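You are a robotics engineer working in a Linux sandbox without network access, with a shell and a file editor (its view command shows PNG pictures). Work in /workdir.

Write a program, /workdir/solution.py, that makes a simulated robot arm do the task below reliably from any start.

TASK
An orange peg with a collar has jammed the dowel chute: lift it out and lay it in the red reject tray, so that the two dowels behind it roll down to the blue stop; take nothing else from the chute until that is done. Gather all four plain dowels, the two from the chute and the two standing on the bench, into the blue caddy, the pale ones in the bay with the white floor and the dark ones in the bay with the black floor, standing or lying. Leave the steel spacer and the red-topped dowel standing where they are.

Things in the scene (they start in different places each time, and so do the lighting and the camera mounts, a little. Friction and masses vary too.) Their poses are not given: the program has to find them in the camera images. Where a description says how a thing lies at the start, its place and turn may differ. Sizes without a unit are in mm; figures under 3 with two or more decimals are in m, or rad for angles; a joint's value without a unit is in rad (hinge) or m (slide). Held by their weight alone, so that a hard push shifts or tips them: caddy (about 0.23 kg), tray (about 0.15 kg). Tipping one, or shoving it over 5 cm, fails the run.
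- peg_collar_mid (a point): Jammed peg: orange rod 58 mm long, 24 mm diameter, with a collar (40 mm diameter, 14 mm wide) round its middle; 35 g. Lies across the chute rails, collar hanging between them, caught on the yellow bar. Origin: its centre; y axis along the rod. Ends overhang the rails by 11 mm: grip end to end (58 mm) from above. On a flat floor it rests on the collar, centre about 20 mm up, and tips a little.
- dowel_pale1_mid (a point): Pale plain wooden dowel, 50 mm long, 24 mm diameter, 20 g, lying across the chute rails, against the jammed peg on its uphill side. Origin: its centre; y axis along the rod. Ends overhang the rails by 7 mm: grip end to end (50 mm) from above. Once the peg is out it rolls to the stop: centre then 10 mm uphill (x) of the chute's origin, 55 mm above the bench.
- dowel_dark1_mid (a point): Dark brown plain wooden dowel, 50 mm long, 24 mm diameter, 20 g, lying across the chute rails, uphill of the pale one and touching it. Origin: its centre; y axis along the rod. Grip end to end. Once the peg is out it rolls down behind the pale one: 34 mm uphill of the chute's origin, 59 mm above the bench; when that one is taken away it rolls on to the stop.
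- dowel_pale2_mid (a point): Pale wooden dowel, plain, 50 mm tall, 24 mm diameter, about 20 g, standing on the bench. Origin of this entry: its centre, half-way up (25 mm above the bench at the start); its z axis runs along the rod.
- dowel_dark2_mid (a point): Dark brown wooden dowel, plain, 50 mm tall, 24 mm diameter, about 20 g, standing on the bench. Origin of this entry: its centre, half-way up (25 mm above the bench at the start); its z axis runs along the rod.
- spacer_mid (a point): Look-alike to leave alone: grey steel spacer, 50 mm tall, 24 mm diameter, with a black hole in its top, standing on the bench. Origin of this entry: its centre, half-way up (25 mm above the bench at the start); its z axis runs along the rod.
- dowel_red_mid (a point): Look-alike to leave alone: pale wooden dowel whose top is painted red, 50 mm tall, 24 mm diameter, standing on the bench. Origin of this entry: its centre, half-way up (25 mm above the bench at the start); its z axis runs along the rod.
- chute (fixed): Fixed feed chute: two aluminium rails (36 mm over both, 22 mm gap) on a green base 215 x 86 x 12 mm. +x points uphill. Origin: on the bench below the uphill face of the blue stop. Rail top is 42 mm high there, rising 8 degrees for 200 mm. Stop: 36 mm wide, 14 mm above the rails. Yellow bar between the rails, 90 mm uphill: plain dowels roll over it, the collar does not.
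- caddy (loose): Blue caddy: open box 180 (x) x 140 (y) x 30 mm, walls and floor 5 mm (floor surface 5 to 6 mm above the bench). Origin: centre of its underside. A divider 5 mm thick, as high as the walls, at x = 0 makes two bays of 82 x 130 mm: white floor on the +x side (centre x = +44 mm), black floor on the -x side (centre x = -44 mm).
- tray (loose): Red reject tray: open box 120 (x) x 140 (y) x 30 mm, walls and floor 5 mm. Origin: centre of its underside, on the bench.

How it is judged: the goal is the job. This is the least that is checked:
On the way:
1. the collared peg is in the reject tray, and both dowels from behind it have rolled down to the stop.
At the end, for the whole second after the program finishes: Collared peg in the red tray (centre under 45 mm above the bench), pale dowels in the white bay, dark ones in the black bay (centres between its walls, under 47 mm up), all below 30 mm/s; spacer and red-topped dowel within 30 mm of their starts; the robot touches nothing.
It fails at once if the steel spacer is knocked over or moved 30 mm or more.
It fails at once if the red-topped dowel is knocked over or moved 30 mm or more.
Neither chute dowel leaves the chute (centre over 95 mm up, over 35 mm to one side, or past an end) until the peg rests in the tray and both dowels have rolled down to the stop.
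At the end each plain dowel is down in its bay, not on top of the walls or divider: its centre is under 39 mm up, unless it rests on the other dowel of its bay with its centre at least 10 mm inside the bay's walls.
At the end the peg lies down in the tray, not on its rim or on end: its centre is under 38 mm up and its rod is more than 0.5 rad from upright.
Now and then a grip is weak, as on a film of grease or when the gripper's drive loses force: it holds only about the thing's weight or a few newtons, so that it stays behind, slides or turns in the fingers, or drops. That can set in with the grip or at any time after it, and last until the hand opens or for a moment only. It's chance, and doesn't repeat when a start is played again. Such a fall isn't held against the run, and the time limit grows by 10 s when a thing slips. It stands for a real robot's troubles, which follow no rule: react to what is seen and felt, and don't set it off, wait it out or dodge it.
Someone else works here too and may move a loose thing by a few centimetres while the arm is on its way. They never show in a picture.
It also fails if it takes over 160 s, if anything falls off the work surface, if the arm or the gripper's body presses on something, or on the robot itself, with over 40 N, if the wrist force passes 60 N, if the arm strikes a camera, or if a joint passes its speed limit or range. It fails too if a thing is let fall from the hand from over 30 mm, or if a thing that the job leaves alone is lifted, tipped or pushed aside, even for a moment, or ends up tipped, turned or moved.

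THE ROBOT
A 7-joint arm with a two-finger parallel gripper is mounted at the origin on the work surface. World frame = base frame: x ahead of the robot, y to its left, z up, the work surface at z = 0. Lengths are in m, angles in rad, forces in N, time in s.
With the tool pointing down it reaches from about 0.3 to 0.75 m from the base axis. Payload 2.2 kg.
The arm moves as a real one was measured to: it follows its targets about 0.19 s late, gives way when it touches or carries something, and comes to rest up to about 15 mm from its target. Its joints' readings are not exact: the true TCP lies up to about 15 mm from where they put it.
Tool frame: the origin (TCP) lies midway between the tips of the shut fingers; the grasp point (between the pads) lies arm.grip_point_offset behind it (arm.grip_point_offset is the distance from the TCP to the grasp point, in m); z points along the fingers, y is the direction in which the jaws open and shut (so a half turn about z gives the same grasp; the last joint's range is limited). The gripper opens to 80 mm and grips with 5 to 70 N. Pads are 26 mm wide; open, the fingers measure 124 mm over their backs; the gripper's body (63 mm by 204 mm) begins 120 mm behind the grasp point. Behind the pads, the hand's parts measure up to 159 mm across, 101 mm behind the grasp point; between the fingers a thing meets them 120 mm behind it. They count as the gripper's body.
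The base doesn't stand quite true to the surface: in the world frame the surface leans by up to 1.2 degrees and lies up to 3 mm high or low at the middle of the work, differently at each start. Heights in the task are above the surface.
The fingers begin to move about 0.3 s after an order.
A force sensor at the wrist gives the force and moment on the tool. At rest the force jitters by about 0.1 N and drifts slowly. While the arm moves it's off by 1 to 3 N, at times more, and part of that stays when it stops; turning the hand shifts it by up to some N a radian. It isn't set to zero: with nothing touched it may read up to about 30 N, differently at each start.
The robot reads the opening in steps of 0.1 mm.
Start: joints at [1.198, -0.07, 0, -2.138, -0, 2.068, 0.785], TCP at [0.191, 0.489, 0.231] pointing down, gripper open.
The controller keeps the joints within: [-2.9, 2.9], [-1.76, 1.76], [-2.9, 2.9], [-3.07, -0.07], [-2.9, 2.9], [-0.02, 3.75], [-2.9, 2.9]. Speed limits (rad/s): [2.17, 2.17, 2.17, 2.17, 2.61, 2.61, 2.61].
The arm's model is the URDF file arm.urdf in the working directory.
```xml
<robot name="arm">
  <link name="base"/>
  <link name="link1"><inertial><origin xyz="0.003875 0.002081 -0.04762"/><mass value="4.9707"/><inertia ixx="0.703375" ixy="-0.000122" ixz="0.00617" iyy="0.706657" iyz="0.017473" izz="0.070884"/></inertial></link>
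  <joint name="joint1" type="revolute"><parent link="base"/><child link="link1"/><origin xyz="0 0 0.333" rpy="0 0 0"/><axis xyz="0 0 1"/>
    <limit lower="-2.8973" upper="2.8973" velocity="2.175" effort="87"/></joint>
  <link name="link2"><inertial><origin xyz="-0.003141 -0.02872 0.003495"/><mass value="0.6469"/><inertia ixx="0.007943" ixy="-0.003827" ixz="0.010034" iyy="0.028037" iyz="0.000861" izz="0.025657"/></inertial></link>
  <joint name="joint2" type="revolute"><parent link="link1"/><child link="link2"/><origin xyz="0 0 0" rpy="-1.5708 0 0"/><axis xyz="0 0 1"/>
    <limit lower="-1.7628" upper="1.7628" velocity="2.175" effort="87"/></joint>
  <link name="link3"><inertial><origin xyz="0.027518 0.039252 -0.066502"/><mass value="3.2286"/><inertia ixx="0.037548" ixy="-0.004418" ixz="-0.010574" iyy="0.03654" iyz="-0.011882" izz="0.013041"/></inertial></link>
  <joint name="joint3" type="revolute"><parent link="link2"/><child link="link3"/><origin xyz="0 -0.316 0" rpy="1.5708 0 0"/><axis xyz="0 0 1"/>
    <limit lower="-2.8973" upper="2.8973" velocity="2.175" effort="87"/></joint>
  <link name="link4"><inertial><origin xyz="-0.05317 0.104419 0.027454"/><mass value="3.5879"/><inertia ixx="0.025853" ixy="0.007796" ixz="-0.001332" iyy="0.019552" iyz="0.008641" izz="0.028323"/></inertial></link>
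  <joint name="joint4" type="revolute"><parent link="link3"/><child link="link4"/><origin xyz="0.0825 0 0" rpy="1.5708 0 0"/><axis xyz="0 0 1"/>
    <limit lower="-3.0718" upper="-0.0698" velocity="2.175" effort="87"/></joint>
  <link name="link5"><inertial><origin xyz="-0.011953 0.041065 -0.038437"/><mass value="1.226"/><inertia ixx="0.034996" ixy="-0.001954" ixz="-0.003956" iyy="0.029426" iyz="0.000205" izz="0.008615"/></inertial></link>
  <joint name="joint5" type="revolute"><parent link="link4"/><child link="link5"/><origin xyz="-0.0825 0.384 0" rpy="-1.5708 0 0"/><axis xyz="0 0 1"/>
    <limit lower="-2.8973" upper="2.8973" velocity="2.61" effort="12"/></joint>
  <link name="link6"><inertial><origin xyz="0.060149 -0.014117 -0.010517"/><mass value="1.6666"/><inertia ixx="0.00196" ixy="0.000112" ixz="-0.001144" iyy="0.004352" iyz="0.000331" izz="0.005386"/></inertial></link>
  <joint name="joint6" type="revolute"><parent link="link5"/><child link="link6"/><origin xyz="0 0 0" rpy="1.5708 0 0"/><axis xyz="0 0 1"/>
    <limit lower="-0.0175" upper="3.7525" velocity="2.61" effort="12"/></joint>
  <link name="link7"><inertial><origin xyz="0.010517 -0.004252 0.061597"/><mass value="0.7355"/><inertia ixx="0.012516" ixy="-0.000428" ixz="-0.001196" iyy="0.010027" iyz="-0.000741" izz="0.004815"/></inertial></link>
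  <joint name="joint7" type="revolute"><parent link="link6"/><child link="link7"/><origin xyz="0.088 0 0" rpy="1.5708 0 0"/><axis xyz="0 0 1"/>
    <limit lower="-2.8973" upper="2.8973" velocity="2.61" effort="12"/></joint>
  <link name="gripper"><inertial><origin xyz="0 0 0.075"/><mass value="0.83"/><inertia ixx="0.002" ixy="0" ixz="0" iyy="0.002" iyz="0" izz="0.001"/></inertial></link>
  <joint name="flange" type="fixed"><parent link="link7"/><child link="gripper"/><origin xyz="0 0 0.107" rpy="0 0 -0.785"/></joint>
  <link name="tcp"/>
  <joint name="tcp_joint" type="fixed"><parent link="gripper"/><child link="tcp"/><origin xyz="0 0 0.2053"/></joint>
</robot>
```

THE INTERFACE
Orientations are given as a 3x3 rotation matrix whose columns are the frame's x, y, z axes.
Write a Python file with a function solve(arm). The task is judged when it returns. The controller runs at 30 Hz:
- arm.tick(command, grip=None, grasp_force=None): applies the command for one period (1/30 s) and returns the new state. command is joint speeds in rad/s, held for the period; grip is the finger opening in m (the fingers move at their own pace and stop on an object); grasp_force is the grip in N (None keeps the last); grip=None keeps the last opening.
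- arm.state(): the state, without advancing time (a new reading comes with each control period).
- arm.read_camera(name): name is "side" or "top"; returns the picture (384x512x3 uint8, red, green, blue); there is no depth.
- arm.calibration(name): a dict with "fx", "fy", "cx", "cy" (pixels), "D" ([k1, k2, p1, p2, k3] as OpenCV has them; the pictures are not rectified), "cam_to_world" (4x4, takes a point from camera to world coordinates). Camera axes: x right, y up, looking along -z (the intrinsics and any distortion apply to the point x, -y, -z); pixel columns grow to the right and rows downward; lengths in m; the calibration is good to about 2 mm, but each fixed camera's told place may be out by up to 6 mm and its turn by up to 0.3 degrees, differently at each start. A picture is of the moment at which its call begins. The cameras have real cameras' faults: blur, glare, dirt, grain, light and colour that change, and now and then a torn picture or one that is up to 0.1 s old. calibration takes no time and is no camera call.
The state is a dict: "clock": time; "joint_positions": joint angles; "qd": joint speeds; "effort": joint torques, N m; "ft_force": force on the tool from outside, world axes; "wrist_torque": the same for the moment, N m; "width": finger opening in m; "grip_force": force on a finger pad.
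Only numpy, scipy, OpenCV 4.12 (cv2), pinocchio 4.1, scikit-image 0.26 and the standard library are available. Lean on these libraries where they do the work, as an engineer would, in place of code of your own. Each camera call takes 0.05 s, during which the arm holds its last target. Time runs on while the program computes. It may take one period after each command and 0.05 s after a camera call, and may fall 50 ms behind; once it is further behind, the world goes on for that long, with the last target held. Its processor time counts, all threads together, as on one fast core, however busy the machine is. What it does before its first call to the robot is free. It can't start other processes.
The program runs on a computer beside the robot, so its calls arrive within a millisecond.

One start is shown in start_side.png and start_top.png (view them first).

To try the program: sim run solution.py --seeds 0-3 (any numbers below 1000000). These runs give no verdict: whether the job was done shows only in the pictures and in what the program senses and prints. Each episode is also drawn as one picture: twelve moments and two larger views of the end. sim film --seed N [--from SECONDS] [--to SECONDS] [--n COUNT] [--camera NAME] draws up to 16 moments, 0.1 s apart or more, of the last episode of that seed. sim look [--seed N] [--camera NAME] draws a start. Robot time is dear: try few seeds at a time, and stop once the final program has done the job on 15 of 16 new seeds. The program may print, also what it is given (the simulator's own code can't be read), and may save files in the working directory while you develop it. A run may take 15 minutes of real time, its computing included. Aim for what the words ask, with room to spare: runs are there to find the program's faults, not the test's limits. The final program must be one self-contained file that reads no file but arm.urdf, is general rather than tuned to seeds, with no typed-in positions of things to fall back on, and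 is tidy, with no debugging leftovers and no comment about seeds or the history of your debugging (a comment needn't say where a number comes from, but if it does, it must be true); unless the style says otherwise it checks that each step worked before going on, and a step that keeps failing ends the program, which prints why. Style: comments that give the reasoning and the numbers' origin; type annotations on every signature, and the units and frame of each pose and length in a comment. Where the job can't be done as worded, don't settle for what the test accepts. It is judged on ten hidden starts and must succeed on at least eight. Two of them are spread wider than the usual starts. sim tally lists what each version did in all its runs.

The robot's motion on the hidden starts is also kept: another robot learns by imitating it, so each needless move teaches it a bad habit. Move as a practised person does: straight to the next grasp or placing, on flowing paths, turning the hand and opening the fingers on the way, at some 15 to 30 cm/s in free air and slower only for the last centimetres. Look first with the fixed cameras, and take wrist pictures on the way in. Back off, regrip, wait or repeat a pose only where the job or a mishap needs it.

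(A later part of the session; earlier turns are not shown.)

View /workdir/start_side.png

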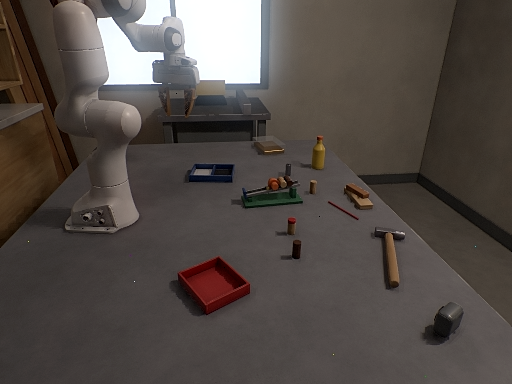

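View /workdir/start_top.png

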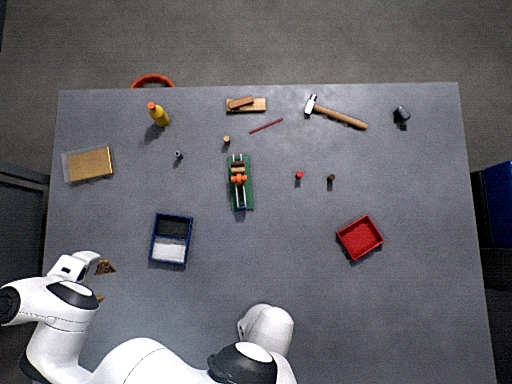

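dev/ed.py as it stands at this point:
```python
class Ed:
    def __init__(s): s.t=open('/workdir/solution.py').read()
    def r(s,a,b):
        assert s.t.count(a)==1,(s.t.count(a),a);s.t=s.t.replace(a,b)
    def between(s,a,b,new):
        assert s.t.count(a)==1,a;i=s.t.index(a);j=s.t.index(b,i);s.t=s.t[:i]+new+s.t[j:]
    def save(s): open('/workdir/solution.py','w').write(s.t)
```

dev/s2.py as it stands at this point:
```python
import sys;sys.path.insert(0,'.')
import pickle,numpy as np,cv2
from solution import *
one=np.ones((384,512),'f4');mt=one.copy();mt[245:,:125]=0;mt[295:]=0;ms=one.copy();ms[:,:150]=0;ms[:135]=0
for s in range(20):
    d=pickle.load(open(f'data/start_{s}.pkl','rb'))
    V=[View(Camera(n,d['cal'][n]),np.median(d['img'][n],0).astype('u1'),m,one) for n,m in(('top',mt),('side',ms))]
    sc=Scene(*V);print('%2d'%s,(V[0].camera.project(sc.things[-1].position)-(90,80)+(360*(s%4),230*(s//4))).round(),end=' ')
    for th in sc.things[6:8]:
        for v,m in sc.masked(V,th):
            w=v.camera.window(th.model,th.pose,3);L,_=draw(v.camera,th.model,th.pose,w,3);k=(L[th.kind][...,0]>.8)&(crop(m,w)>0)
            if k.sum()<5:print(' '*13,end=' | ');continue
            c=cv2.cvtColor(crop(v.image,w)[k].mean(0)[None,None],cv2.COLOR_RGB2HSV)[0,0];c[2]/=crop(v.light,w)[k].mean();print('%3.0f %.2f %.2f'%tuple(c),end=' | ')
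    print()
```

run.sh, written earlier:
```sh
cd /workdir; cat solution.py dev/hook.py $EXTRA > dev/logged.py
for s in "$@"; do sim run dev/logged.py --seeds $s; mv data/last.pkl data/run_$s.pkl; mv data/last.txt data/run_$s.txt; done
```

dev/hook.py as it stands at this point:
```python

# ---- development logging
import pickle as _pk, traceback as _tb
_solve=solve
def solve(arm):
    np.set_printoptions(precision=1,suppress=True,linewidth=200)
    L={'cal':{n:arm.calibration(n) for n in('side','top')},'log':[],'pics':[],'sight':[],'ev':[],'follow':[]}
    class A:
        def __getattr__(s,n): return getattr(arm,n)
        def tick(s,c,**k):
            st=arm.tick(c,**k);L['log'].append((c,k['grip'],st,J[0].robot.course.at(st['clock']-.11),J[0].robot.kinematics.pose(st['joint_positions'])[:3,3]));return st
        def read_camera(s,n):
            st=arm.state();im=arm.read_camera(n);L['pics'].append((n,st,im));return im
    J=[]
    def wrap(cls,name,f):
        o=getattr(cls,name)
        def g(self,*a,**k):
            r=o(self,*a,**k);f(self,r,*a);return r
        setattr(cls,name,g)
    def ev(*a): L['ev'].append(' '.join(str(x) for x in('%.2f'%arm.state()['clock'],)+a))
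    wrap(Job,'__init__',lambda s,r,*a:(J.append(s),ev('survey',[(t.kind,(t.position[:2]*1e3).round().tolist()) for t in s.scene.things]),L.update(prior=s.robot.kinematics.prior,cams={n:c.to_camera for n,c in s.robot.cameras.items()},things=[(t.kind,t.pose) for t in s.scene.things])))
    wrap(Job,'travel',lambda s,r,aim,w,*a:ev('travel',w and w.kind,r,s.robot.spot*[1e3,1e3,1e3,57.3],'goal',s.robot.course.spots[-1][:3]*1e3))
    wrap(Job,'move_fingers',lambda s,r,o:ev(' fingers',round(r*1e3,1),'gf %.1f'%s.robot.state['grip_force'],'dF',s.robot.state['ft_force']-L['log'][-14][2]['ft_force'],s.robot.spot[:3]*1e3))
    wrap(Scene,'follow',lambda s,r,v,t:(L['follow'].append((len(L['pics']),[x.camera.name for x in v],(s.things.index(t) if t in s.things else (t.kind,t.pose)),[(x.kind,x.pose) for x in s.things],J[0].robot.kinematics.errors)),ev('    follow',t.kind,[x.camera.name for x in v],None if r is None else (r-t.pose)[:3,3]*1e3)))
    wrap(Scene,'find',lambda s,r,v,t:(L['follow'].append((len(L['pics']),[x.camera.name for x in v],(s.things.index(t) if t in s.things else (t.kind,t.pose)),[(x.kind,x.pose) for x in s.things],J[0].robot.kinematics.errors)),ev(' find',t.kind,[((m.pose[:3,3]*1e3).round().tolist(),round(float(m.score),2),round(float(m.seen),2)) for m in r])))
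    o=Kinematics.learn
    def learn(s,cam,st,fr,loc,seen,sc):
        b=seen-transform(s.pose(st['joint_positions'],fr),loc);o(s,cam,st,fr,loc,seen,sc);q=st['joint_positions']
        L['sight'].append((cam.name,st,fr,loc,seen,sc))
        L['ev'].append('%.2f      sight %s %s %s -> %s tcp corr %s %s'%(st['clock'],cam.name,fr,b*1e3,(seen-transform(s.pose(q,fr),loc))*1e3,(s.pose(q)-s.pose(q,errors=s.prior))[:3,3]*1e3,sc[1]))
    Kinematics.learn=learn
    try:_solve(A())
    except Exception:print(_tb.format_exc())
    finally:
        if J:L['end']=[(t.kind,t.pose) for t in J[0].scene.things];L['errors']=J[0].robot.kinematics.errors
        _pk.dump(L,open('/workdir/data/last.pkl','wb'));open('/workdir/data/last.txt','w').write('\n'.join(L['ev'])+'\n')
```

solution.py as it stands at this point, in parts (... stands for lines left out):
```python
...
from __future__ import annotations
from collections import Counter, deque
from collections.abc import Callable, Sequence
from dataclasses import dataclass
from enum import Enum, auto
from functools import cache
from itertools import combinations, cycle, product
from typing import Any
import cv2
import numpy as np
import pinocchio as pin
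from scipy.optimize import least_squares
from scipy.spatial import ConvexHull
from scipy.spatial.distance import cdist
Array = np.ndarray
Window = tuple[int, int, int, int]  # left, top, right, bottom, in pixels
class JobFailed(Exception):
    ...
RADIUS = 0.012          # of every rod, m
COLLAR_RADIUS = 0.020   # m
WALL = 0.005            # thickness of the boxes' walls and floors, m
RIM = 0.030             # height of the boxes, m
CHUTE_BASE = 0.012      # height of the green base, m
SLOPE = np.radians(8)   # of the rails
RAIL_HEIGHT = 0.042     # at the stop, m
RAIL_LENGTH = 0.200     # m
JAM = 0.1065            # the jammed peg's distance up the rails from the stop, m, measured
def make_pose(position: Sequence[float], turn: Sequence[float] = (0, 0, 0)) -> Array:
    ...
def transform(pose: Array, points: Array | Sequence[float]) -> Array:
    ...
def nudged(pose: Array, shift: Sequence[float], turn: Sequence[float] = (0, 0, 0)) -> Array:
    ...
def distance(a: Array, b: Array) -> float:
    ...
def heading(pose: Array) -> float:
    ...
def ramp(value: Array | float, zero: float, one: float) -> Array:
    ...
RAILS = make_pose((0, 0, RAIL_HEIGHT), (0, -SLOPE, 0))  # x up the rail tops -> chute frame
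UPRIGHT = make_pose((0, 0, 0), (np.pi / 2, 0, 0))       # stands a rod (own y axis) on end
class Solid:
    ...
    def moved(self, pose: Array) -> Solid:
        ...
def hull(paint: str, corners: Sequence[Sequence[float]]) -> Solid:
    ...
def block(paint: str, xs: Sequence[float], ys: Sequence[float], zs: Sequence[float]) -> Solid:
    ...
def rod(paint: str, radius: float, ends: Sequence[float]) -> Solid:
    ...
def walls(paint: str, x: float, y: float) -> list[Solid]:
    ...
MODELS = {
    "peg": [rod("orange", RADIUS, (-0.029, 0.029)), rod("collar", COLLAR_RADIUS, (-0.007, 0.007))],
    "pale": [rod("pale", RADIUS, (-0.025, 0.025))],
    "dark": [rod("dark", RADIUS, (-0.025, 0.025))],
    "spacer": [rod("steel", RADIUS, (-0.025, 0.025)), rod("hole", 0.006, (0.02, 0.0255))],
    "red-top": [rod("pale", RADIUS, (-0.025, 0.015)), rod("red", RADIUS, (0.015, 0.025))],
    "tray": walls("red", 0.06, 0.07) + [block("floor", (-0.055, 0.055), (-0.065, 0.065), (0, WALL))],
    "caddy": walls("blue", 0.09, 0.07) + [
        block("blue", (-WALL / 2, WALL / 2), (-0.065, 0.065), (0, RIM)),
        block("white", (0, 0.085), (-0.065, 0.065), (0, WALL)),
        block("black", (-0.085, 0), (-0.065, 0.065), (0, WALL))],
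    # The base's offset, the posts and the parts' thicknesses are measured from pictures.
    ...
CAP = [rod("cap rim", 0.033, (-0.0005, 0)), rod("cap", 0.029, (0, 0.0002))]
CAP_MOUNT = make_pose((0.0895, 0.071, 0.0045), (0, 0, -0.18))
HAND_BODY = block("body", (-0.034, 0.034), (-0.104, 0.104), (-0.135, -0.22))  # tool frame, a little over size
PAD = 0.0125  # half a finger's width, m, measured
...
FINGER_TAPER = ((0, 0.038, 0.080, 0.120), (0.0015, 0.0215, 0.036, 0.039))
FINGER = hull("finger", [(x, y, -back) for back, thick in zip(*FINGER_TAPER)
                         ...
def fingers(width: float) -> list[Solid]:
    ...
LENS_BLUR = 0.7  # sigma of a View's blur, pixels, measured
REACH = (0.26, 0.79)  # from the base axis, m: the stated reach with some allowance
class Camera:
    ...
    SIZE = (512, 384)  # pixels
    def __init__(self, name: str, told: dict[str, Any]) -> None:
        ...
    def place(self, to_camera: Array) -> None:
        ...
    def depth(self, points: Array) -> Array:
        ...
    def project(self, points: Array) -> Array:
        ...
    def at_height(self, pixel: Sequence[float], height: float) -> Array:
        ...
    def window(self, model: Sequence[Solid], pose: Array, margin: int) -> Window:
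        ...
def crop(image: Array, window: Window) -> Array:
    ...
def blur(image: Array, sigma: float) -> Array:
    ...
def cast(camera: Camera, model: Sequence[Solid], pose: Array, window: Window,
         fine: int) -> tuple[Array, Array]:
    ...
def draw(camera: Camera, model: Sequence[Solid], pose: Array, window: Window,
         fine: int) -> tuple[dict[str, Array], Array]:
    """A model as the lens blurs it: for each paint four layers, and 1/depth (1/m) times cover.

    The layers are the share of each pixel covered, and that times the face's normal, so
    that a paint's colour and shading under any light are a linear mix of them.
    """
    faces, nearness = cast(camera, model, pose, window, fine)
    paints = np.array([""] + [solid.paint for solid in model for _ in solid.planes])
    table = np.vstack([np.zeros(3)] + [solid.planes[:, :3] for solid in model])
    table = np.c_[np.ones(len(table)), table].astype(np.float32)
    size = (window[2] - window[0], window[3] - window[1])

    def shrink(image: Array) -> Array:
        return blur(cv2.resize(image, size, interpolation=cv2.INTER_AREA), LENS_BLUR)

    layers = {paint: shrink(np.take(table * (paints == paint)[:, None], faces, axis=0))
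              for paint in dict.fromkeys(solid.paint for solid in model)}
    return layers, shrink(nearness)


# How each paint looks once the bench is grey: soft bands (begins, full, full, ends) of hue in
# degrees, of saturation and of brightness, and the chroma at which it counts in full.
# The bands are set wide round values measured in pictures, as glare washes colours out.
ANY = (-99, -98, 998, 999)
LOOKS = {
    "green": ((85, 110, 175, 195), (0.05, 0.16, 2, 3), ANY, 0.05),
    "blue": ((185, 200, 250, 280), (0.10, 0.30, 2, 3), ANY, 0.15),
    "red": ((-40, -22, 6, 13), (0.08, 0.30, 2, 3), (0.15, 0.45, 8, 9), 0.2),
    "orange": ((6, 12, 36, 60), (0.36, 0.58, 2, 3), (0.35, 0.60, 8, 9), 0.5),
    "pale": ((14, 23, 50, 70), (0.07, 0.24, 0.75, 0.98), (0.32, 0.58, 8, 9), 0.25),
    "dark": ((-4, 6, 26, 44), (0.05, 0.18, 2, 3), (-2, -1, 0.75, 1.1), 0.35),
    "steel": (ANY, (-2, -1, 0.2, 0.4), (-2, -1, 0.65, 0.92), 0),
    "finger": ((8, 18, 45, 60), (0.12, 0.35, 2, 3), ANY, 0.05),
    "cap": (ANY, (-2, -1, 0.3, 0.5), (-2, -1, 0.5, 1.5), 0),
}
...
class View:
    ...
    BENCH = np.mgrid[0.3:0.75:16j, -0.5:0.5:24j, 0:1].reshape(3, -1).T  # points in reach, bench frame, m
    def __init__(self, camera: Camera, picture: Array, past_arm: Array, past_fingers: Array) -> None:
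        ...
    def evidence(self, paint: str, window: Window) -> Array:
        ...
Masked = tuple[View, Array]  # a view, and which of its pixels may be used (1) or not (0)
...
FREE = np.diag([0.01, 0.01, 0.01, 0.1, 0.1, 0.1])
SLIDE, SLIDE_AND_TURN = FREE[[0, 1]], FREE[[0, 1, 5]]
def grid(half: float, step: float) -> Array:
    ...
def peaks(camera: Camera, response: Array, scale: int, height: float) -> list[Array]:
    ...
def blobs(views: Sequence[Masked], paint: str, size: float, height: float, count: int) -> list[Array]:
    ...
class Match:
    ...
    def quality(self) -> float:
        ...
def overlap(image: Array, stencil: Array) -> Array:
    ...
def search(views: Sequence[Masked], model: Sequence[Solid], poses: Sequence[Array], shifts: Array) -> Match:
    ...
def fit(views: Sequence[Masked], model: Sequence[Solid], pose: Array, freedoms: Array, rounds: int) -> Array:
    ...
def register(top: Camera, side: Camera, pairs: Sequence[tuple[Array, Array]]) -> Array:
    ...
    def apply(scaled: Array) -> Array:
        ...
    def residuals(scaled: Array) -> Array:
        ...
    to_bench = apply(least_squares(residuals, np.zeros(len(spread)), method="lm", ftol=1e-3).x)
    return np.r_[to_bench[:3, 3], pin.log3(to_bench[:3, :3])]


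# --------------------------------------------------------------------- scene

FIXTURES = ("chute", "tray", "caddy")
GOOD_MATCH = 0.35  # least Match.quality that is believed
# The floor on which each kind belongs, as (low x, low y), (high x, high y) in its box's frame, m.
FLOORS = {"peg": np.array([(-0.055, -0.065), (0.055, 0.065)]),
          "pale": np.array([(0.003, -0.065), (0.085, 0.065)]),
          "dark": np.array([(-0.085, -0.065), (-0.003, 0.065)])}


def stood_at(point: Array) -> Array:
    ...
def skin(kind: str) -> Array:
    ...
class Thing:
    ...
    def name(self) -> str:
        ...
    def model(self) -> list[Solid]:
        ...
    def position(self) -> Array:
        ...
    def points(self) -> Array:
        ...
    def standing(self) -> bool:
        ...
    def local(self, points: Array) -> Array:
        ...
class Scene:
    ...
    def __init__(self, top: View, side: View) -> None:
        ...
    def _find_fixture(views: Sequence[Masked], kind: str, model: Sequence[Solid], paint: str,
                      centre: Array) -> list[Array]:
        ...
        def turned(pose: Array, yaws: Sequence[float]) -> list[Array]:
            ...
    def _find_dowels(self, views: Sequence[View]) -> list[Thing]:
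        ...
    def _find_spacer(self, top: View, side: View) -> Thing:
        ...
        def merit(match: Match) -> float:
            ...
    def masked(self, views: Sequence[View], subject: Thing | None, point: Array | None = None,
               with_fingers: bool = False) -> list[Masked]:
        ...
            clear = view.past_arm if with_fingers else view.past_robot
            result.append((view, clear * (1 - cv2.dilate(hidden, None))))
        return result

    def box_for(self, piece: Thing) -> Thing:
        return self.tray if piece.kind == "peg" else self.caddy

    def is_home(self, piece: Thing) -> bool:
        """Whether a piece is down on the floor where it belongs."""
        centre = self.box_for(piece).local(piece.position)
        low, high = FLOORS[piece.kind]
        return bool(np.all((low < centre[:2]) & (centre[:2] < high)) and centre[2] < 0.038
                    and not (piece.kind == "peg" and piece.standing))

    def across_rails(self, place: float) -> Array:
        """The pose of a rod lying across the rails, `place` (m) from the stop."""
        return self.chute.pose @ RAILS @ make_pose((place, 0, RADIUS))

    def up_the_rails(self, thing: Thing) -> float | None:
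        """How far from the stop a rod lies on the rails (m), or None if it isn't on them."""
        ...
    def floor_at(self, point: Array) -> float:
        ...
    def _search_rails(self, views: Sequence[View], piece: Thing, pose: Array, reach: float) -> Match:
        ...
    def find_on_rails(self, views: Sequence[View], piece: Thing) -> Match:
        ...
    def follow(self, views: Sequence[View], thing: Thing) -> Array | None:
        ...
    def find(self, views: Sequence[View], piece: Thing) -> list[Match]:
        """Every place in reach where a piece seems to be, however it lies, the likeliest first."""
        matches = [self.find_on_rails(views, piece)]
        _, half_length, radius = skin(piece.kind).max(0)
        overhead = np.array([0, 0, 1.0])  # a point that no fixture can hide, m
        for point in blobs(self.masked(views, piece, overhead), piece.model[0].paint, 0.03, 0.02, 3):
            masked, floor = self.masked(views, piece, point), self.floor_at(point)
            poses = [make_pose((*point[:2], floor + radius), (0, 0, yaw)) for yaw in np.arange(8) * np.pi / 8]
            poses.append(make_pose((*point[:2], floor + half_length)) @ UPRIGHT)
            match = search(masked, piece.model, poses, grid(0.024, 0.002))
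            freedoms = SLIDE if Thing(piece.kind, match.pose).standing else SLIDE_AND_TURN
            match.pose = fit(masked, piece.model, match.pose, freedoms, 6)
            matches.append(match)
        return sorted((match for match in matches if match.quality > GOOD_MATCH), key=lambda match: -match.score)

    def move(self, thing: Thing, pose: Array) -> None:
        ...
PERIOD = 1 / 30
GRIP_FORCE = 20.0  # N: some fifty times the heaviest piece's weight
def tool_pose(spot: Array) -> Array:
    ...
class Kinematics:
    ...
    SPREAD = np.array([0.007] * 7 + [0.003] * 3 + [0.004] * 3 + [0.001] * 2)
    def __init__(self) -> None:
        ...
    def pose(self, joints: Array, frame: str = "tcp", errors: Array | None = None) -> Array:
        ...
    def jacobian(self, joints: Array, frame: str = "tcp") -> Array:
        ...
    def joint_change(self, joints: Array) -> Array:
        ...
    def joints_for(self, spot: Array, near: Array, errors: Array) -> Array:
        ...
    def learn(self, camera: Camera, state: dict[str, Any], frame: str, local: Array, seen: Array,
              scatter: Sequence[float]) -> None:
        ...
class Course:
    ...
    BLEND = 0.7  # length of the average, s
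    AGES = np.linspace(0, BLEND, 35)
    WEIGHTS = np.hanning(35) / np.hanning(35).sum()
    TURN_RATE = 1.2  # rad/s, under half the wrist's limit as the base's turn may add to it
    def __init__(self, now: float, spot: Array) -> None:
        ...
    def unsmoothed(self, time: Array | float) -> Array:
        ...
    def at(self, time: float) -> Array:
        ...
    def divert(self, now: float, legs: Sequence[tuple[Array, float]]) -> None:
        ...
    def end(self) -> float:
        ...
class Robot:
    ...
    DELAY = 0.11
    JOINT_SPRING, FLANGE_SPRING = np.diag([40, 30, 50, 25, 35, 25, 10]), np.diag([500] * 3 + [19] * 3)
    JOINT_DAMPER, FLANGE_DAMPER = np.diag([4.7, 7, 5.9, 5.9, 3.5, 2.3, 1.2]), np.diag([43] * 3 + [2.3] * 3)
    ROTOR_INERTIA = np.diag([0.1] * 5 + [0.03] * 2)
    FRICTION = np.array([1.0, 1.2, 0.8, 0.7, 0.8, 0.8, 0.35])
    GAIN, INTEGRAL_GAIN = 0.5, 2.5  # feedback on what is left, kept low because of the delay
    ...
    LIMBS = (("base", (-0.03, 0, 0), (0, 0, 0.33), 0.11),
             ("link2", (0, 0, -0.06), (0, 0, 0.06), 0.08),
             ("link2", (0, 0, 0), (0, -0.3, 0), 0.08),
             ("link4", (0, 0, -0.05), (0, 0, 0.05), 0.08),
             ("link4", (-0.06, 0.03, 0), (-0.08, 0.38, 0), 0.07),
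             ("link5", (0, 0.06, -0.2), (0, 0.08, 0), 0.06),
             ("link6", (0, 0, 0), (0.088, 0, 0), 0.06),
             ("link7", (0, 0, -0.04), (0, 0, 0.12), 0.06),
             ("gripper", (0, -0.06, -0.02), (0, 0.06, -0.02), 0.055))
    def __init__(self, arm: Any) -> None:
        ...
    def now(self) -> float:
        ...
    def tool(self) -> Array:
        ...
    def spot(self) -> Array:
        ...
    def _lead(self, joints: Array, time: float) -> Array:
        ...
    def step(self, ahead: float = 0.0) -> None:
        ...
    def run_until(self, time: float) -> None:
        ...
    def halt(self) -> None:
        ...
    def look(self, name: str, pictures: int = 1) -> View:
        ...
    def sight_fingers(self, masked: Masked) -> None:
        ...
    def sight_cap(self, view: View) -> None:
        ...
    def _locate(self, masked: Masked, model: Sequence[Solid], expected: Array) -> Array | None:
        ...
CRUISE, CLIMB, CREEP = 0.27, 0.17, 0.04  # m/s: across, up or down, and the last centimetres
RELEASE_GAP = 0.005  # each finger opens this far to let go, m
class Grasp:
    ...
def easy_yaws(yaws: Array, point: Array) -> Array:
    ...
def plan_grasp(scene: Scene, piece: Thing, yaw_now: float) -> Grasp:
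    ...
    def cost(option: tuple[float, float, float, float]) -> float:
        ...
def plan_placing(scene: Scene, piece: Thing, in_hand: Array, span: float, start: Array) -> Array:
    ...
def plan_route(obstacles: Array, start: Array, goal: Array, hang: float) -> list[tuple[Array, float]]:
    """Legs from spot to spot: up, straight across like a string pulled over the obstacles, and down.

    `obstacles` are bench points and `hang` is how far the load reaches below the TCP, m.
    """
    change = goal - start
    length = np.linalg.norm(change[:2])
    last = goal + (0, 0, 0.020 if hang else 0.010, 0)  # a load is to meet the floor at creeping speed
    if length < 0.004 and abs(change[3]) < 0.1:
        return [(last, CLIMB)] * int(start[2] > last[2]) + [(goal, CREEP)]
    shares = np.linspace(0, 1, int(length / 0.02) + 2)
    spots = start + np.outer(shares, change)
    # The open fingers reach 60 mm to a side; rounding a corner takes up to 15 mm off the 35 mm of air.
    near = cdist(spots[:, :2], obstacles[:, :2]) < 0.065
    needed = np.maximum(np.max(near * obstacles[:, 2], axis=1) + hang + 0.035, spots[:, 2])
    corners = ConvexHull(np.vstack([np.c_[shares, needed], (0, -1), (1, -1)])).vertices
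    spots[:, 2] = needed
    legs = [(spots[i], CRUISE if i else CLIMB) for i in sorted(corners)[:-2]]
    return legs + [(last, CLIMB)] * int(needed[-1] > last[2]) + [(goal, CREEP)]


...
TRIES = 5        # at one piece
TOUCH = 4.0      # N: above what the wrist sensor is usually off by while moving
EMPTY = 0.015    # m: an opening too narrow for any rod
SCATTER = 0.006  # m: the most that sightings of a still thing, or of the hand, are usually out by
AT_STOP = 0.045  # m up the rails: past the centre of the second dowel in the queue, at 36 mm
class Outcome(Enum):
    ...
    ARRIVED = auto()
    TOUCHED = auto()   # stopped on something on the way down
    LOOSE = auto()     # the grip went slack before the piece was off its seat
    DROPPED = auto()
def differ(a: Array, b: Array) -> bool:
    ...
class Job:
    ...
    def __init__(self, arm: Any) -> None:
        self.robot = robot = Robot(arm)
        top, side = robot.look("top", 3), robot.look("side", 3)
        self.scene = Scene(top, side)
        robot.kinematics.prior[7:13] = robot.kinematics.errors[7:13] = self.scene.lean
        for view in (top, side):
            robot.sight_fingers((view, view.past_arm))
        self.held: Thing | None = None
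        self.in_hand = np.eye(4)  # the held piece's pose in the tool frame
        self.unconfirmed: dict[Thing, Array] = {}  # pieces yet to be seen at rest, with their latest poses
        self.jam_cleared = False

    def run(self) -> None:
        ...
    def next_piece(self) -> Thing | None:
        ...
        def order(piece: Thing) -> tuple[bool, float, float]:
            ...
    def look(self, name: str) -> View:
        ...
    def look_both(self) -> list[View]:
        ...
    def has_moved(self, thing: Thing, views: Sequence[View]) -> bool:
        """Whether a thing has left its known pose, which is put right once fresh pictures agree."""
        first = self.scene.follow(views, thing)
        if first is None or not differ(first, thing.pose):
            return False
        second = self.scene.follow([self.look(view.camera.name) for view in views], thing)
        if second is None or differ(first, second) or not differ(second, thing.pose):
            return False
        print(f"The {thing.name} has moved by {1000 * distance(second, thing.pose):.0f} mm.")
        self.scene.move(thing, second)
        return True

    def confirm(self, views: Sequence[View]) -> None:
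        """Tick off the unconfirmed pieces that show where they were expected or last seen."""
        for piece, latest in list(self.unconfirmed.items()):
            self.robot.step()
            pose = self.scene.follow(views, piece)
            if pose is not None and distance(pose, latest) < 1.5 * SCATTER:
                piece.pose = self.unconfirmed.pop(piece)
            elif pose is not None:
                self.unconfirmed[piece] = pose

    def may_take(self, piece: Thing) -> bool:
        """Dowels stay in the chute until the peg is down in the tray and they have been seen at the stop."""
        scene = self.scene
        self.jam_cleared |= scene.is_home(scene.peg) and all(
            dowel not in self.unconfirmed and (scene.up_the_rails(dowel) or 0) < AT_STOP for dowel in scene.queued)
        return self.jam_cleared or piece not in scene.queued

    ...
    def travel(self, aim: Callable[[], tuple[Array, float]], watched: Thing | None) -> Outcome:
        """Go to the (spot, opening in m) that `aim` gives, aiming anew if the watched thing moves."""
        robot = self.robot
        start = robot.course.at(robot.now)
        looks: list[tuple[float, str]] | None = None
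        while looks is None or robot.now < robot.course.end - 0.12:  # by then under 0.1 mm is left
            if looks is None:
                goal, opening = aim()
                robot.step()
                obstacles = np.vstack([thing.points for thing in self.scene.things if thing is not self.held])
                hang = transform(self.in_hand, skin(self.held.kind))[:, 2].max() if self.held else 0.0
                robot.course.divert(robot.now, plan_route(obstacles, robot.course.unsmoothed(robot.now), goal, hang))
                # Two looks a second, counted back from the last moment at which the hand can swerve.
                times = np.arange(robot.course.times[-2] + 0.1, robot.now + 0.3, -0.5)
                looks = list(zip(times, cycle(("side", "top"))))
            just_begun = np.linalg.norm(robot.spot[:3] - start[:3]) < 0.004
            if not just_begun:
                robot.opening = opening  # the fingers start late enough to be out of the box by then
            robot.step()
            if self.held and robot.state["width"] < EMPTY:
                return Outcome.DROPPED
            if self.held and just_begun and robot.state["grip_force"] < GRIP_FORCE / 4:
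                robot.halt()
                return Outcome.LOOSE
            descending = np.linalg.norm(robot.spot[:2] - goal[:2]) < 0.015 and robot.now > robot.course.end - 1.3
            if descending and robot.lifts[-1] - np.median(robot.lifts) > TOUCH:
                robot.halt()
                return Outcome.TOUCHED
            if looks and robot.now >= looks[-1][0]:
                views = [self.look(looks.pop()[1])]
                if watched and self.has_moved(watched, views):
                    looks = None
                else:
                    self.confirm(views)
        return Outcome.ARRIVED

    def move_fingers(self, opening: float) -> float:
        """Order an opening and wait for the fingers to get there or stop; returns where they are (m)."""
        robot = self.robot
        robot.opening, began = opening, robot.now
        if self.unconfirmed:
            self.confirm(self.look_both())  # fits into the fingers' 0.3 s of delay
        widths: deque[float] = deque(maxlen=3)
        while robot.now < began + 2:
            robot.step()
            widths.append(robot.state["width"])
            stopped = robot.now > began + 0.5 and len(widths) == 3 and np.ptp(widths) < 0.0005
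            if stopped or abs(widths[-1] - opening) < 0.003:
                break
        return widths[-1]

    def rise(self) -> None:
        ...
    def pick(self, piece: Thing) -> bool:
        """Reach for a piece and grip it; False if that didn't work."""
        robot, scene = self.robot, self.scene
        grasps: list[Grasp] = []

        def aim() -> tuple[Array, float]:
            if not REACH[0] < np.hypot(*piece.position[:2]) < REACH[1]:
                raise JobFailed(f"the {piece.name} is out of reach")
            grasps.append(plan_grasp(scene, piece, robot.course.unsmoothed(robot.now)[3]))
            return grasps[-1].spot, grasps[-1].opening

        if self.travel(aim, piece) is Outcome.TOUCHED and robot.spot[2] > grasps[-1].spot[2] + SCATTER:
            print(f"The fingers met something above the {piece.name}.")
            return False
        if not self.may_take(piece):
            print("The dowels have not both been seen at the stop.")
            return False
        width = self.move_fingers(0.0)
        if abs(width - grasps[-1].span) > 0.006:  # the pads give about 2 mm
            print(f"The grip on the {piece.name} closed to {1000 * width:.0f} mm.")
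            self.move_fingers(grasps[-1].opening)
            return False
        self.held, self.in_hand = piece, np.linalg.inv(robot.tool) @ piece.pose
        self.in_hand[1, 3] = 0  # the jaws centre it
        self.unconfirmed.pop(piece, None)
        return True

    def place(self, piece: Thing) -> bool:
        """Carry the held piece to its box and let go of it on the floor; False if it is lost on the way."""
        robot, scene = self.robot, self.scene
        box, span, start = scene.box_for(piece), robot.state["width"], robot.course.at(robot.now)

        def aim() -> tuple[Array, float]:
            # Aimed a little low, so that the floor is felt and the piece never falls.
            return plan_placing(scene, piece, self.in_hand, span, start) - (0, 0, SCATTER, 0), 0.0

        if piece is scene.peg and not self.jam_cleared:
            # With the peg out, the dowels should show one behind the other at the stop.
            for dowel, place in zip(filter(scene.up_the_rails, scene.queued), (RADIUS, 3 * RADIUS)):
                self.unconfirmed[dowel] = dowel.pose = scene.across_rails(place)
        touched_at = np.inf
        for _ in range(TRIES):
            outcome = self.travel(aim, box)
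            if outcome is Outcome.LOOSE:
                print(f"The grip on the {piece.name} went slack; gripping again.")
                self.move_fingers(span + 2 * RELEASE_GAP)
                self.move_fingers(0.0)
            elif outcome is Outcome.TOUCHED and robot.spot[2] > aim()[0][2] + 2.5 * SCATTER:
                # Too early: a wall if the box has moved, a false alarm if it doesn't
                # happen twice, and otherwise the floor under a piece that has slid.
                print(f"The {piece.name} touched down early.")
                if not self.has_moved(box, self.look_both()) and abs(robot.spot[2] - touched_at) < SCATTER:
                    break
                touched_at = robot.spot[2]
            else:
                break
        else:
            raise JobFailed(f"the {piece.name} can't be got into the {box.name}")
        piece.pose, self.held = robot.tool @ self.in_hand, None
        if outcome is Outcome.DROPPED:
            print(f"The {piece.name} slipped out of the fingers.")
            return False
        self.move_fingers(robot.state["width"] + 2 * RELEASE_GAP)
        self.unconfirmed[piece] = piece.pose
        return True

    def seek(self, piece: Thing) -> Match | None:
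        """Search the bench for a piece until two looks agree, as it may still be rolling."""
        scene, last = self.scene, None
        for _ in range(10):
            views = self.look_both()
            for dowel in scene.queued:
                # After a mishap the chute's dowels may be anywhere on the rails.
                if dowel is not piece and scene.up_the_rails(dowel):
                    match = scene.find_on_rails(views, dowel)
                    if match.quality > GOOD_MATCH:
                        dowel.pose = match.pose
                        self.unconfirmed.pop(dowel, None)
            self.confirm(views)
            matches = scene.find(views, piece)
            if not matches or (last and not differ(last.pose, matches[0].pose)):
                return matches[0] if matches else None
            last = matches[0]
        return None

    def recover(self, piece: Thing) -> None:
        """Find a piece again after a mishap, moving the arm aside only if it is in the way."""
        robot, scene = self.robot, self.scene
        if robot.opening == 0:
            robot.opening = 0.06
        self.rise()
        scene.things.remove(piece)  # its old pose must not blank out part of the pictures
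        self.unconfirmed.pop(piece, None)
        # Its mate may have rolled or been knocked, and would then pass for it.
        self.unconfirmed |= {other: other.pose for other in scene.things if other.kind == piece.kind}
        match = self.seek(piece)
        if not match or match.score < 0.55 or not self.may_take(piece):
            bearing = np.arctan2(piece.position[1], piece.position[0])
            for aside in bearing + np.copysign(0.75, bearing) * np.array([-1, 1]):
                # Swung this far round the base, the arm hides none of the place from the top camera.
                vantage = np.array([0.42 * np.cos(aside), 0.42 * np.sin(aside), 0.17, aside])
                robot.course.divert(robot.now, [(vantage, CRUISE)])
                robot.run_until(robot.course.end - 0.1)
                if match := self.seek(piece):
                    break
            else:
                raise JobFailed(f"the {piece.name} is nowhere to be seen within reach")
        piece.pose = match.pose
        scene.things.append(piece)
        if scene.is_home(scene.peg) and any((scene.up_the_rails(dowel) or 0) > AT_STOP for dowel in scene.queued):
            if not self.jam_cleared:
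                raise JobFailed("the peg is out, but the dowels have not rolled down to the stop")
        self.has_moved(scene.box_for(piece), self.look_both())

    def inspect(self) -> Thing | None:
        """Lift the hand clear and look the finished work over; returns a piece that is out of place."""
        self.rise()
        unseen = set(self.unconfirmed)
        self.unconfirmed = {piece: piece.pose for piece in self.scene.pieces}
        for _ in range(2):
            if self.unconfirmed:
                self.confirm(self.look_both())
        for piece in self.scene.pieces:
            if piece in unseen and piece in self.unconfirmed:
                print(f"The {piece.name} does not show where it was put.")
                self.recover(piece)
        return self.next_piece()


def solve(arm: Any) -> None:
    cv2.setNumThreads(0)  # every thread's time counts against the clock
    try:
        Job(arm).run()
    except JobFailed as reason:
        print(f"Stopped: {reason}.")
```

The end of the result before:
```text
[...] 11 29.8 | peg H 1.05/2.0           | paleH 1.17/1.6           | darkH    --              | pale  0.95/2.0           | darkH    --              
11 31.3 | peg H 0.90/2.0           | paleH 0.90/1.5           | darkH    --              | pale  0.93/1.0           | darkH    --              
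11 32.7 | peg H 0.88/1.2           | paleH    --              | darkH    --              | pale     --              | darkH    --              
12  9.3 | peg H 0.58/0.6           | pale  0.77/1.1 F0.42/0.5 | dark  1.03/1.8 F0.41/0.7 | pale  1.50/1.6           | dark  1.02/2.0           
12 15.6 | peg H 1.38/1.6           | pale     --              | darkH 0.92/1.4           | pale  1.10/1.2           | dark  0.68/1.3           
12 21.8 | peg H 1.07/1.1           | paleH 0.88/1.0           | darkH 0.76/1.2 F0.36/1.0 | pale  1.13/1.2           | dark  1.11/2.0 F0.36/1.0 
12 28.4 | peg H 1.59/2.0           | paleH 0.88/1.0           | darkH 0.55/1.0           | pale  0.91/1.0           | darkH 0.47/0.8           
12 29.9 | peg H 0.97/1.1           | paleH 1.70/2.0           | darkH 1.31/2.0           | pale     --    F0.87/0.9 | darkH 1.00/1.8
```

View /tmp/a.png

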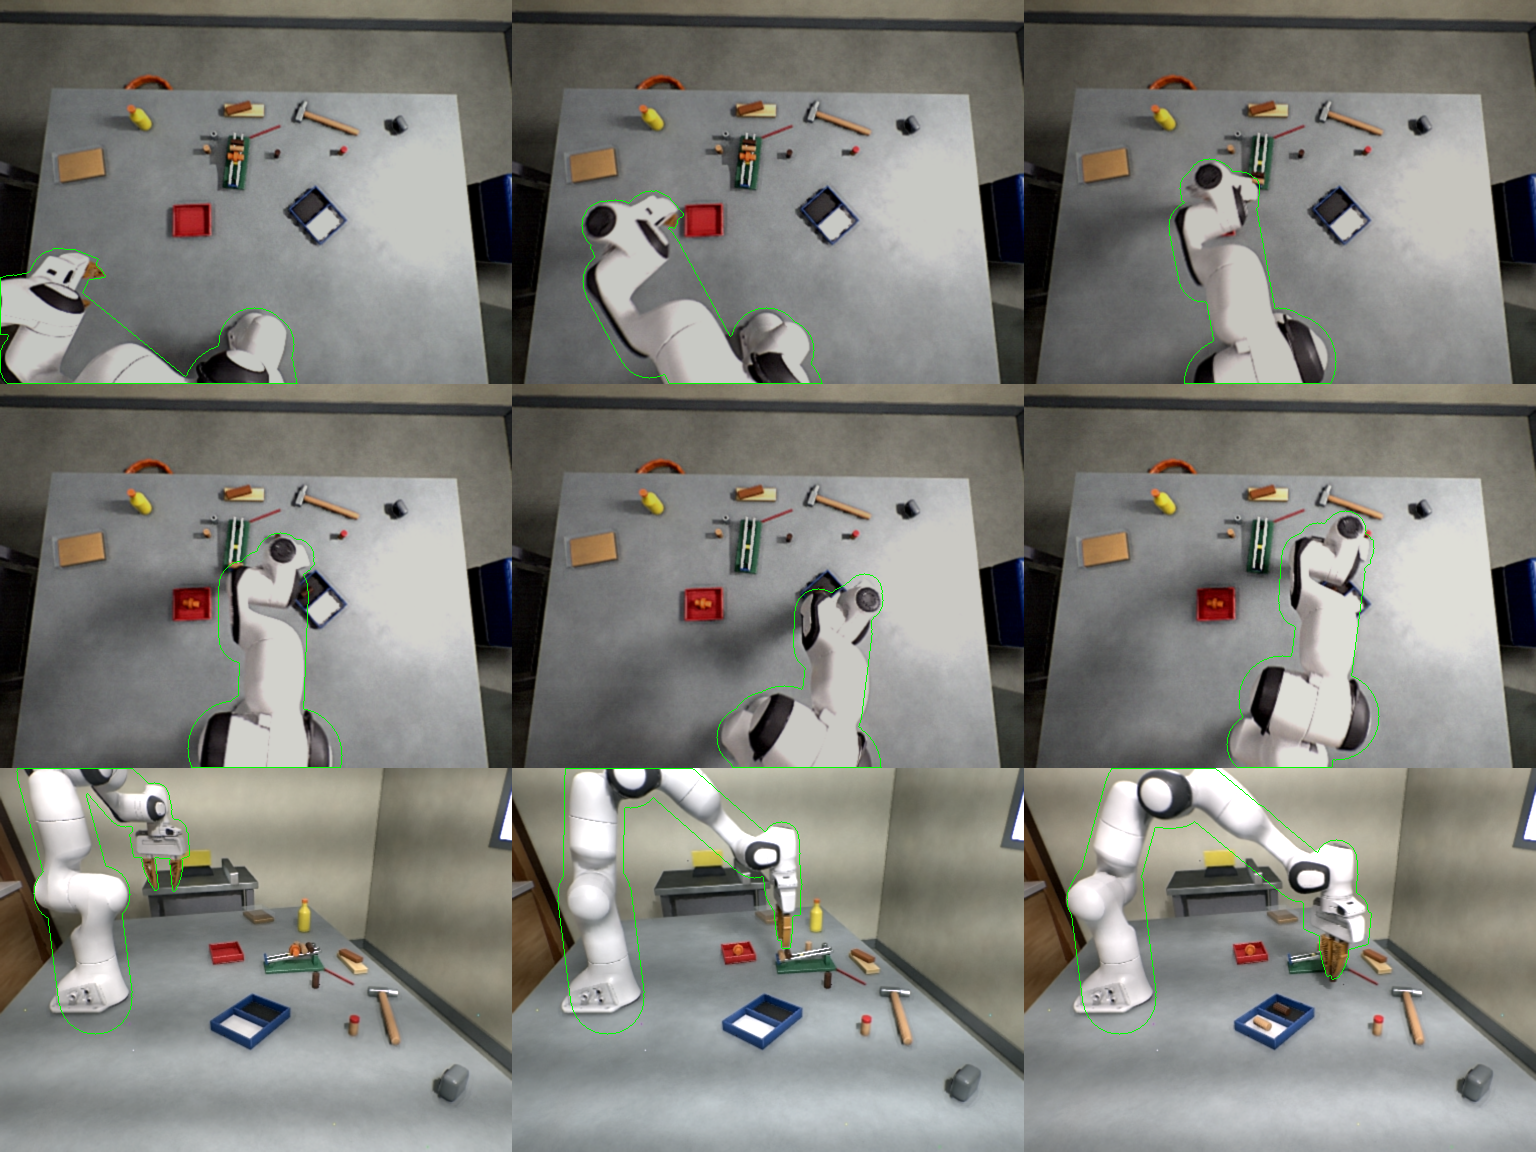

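```bash
cd /workdir; python3 - <<'E'
import sys;sys.path.insert(0,'dev')
from ed import Ed
e=Ed()
e.r("(-2, -1, 0.75, 1.1), 0.35)","(-2, -1, 0.75, 1.1), 0.28)")
e.r("GOOD_MATCH = 0.35  # least Match.quality that is believed\n","GOOD_MATCH = 0.3  # least Match.quality that is believed near where a thing is expected\nSURE_MATCH = 0.7  # least Match.score that is believed anywhere; false ones were measured up to 0.55\n")
e.between("            poses = [make_pose((*point[:2], floor + radius)","            freedoms = SLIDE if Thing",'''            lying = [make_pose((*point[:2], floor + radius), (0, 0, yaw)) for yaw in np.arange(8) * np.pi / 8]
            on_end = make_pose((*point[:2], floor + half_length)) @ UPRIGHT
            match = search(masked, piece.model, [*lying, on_end], grid(0.024, 0.002))
            if floor == WALL:  # it may have lodged on the box's walls
                lodged = search(masked, piece.model, lying, grid(0.024, 0.002) + (0, 0, RIM - WALL))
                match = lodged if lodged.score > max(match.score + 0.3, SURE_MATCH) else match
''')
e.r("return sorted((match for match in matches if match.quality > GOOD_MATCH)","return sorted((match for match in matches if match.score > GOOD_MATCH)")
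e.between("    def is_home(","    def across_rails",'''    def is_home(self, piece: Thing, pose: Array | None = None) -> bool:
        """Whether a piece, at its own pose or the given one, is down on the floor where it belongs."""
        there = piece if pose is None else Thing(piece.kind, pose)
        centre = self.box_for(piece).local(there.position)
        low, high = FLOORS[piece.kind]
        return bool(np.all((low < centre[:2]) & (centre[:2] < high)) and centre[2] < 0.038
                    and not (piece.kind == "peg" and there.standing))

''')
e.r("if length < 0.004 and","if length < 0.008 and")
e.r("        self.unconfirmed: dict[Thing, Array] = {}  # pieces yet to be seen at rest, with their latest poses\n","        self.rolling: list[Thing] = []  # dowels that should be at the stop but have yet to be seen there\n")
e.between("    def confirm(","    def may_take",'''    def check_rolling(self, views: Sequence[View]) -> None:
        """Tick off the dowels that show in their places at the stop."""
        for dowel in list(self.rolling):
            self.robot.step()
            pose = self.scene.follow(views, dowel)
            if pose is not None and not differ(pose, dowel.pose):
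                self.rolling.remove(dowel)

''')
e.r("dowel not in self.unconfirmed and","dowel not in self.rolling and")
e.r("                else:\n                    self.confirm(views)","                else:\n                    self.check_rolling(views)")
e.r("def move_fingers(self, opening: float) -> float:","def move_fingers(self, opening: float, watched: Sequence[Thing] = ()) -> float:")
e.r('''or stop; returns where they are (m)."""''','''or stop; returns where they are (m).

        The fingers' 0.3 s of delay are used for a look at the watched things.
        """''')
e.r('''        if self.unconfirmed:
            self.confirm(self.look_both())  # fits into the fingers' 0.3 s of delay
''','''        if watched:
            views = self.look_both()
            self.check_rolling(views)
            for thing in watched:
                self.has_moved(thing, views)
                robot.step()
''')
e.r("        self.unconfirmed.pop(piece, None)\n        return True","        return True")
e.r("width = self.move_fingers(0.0)","width = self.move_fingers(0.0, [scene.box_for(piece)])")
e.r('''            for dowel, place in zip(filter(scene.up_the_rails, scene.queued), (RADIUS, 3 * RADIUS)):
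                self.unconfirmed[dowel] = dowel.pose = scene.across_rails(place)''','''            self.rolling = list(filter(scene.up_the_rails, scene.queued))
            for dowel, place in zip(self.rolling, (RADIUS, 3 * RADIUS)):
                dowel.pose = scene.across_rails(place)''')
e.r('''            outcome = self.travel(aim, box)
''','''            outcome = self.travel(aim, box)
            early = outcome is Outcome.TOUCHED and robot.spot[2] > aim()[0][2] + 2.5 * SCATTER
''')
e.r("elif outcome is Outcome.TOUCHED and robot.spot[2] > aim()[0][2] + 2.5 * SCATTER:","elif early:")
e.r("# Too early: a wall if","# That is a wall if")
e.between('        self.move_fingers(robot.state["width"] + 2 * RELEASE_GAP)',"def solve(",'''        on_bench = [other for other in scene.pieces
                    if other is not piece and not scene.is_home(other) and not scene.up_the_rails(other)]
        self.move_fingers(robot.state["width"] + 2 * RELEASE_GAP, on_bench)
        # Still in the hand at floor height, in a box just seen, is surer proof than any picture.
        return not early and scene.is_home(piece)

    def seek(self, piece: Thing) -> list[Match]:
        """Search the bench for a piece, until two looks agree if it is rolling; gives one match or none."""
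        scene, last = self.scene, None
        for _ in range(12):
            views = self.look_both()
            for dowel in filter(scene.up_the_rails, scene.queued):
                # After a mishap the chute's dowels may be anywhere on the rails.
                if dowel is not piece and (match := scene.find_on_rails(views, dowel)).score > SURE_MATCH:
                    dowel.pose = match.pose
                    self.rolling = [other for other in self.rolling if other is not dowel]
            self.check_rolling(views)
            matches = scene.find(views, piece)
            # A match in its own bay may be its mate, which has rolled; so a clear one elsewhere goes first.
            matches.sort(key=lambda match: match.score < SURE_MATCH or scene.is_home(piece, match.pose))
            if (not matches or matches[0].score < SURE_MATCH or scene.is_home(piece, matches[0].pose)
                    or (last and not differ(last.pose, matches[0].pose))):
                break
            last = matches[0]
        return matches[:1]

    def recover(self, piece: Thing) -> None:
        """Find a piece again after a mishap, moving the arm aside only if it is in the way."""
        robot, scene = self.robot, self.scene
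        robot.opening = robot.opening or 0.06
        self.rise()
        scene.things.remove(piece)  # its old pose must not blank out part of the pictures
        matches = self.seek(piece)
        bearing = np.arctan2(piece.position[1], piece.position[0])
        # Swung this far round the base, the arm hides none of the place from the top camera.
        for aside in bearing + np.copysign(0.75, bearing) * np.array([-1, 1]):
            if matches and matches[-1].score > SURE_MATCH and self.may_take(piece):
                break
            vantage = np.array([0.42 * np.cos(aside), 0.42 * np.sin(aside), 0.17, aside])
            robot.course.divert(robot.now, [(vantage, CRUISE)])
            robot.run_until(robot.course.end - 0.1)
            matches += self.seek(piece)
        match = max(matches, key=lambda match: match.score, default=None)
        straight_down = nudged(piece.pose, (0, 0, WALL + RADIUS - piece.position[2]))
        if match and (match.score > SURE_MATCH or scene.is_home(piece, match.pose)):
            piece.pose = match.pose
        elif scene.is_home(piece, straight_down):
            print(f"The {piece.name} left the hand over its place and shows nowhere else; taking it to be there.")
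            piece.pose = straight_down
        elif match:
            piece.pose = match.pose
        else:
            raise JobFailed(f"the {piece.name} is nowhere to be seen within reach")
        scene.things.append(piece)
        stuck = any((scene.up_the_rails(dowel) or 0) > AT_STOP for dowel in scene.queued)
        if stuck and scene.is_home(scene.peg) and not self.jam_cleared:
            raise JobFailed("the peg is out, but the dowels have not rolled down to the stop")

    def inspect(self) -> Thing | None:
        """Lift the hand clear and look the finished work over; returns a piece that is out of place."""
        scene = self.scene
        self.rise()
        views = self.look_both()
        for piece in scene.pieces:
            for match in scene.find(views, piece)[:1]:
                # To overrule what was felt takes more than one camera can score.
                if match.score > 1 and not scene.is_home(piece, match.pose):
                    print(f"The {piece.name} is out of its place.")
                    piece.pose = match.pose
                    return piece
        return None


''')
e.save()
E
sed -i 's/lambda s,r,o:ev/lambda s,r,o,*a:ev/' dev/hook.py; grep -n unconfirmed solution.py; OPENBLAS_NUM_THREADS=1 python3 dev/s2.py | cut -c1-90; sh dev/run.sh 3 5 6 9
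```

```text
 0 [90. 77.]  31 0.42 1.25 |  28 0.45 0.71 | 235 0.02 0.79 |  14 0.62 0.20 | 
 1 [595.  88.]  46 0.34 1.31 |  37 0.38 0.87 | 357 0.20 0.34 |  21 0.43 0.28 | 
 2 [961.  78.]  33 0.51 1.48 |  29 0.46 0.63 |  16 0.49 0.32 |   6 0.40 0.28 | 
 3 [1196.   80.]  42 0.39 1.12 |  33 0.51 0.55 |  12 0.54 0.40 |  14 0.47 0.22 | 
 4 [207. 309.]  30 0.56 1.02 |  35 0.76 0.61 |  16 0.47 0.53 |  23 0.60 0.42 | 
 5 [455. 321.]  40 0.29 1.28 |  35 0.36 0.69 |  10 0.38 0.43 |  17 0.55 0.30 | 
 6 [906. 284.]  38 0.36 1.32 |  35 0.47 0.85 |  14 0.49 0.34 |  22 0.71 0.21 | 
 7 [1303.  324.]  39 0.42 0.93 |  31 0.41 0.73 |  15 0.46 0.27 |  16 0.49 0.32 | 
 8 [ 88. 548.]  29 0.48 1.75 |               |   8 0.71 0.29 |  19 0.47 0.49 | 
 9 [483. 542.]  44 0.10 0.98 |  27 0.40 0.88 |   7 0.35 0.49 |  11 0.39 0.25 | 
10 [827. 541.]  45 0.34 1.24 |  32 0.40 0.82 |   8 0.48 0.44 | 353 0.13 0.34 | 
11 [1177.  556.]  49 0.02 0.99 |  29 0.39 1.24 |  10 0.14 0.82 |  17 0.33 0.55 | 
12 [125. 747.]  29 0.49 1.12 |  30 0.36 1.26 |  13 0.45 0.36 |  23 0.40 0.45 | 
13 [462. 796.]  28 0.49 1.27 |  37 0.46 0.53 |  12 0.60 0.44 |  17 0.53 0.26 | 
14 [920. 777.]  46 0.16 0.85 |  33 0.38 0.76 |  15 0.30 0.41 |  16 0.41 0.35 | 
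15 [1200.  765.]  35 0.35 0.68 |  33 0.42 0.89 |  14 0.63 0.24 |  16 0.57 0.38 | 
16 [ 203. 1008.]  37 0.39 0.98 |  33 0.42 0.97 |  13 0.76 0.38 |  21 0.62 0.50 | 
17 [ 601. 1017.]  36 0.39 1.36 |  32 0.55 0.66 |  15 0.51 0.51 |  11 0.78 0.17 | 
18 [842. 998.]  41 0.16 1.01 |  35 0.35 1.01 |  11 0.29 0.73 |  16 0.27 0.52 | 
19 [1306.  990.]  30 0.47 1.13 |  30 0.41 1.14 |  10 0.65 0.37 |  14 0.58 0.49 | 
seed 3: ran (39.73 s, 2.19 s of it while the program computed)
  peaks (forces smoothed over 0.04 s; joint_speed as a share of its limit): {'wrist_N': 6.95, 'joint_speed': 0.56}; upsets: ['tray was moved 25 mm at 1.9 s']
  printed:
    The tray has moved by 25 mm.
    Done: the peg is in the tray and the four dowels are in their bays.
seed 3 drawn, picture: /workdir/pics/film_32_3.png
1 run
seed 5: ran (45.26 s, 2.04 s of it while the program computed)
  peaks (forces smoothed over 0.04 s; joint_speed as a share of its limit): {'wrist_N': 7.73, 'joint_speed': 0.37}
  printed:
    Done: the peg is in the tray and the four dowels are in their bays.
seed 5 drawn, picture: /workdir/pics/film_33_5.png
1 run
seed 6: ran (42.58 s, 1.99 s of it while the program computed)
  peaks (forces smoothed over 0.04 s; joint_speed as a share of its limit): {'wrist_N': 7.42, 'joint_speed': 0.48}
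  printed:
    Done: the peg is in the tray and the four dowels are in their bays.
seed 6 drawn, picture: /workdir/pics/film_34_6.png
1 run
seed 9: ran (42.79 s, 2.19 s of it while the program computed)
  peaks (forces smoothed over 0.04 s; joint_speed as a share of its limit): {'wrist_N': 6.75, 'joint_speed': 0.46}; upsets: ['tray was moved 22 mm at 7.0 s']
  printed:
    The tray has moved by 22 mm.
    Done: the peg is in the tray and the four dowels are in their bays.
seed 9 drawn, picture: /workdir/pics/film_35_9.png
1 run
```

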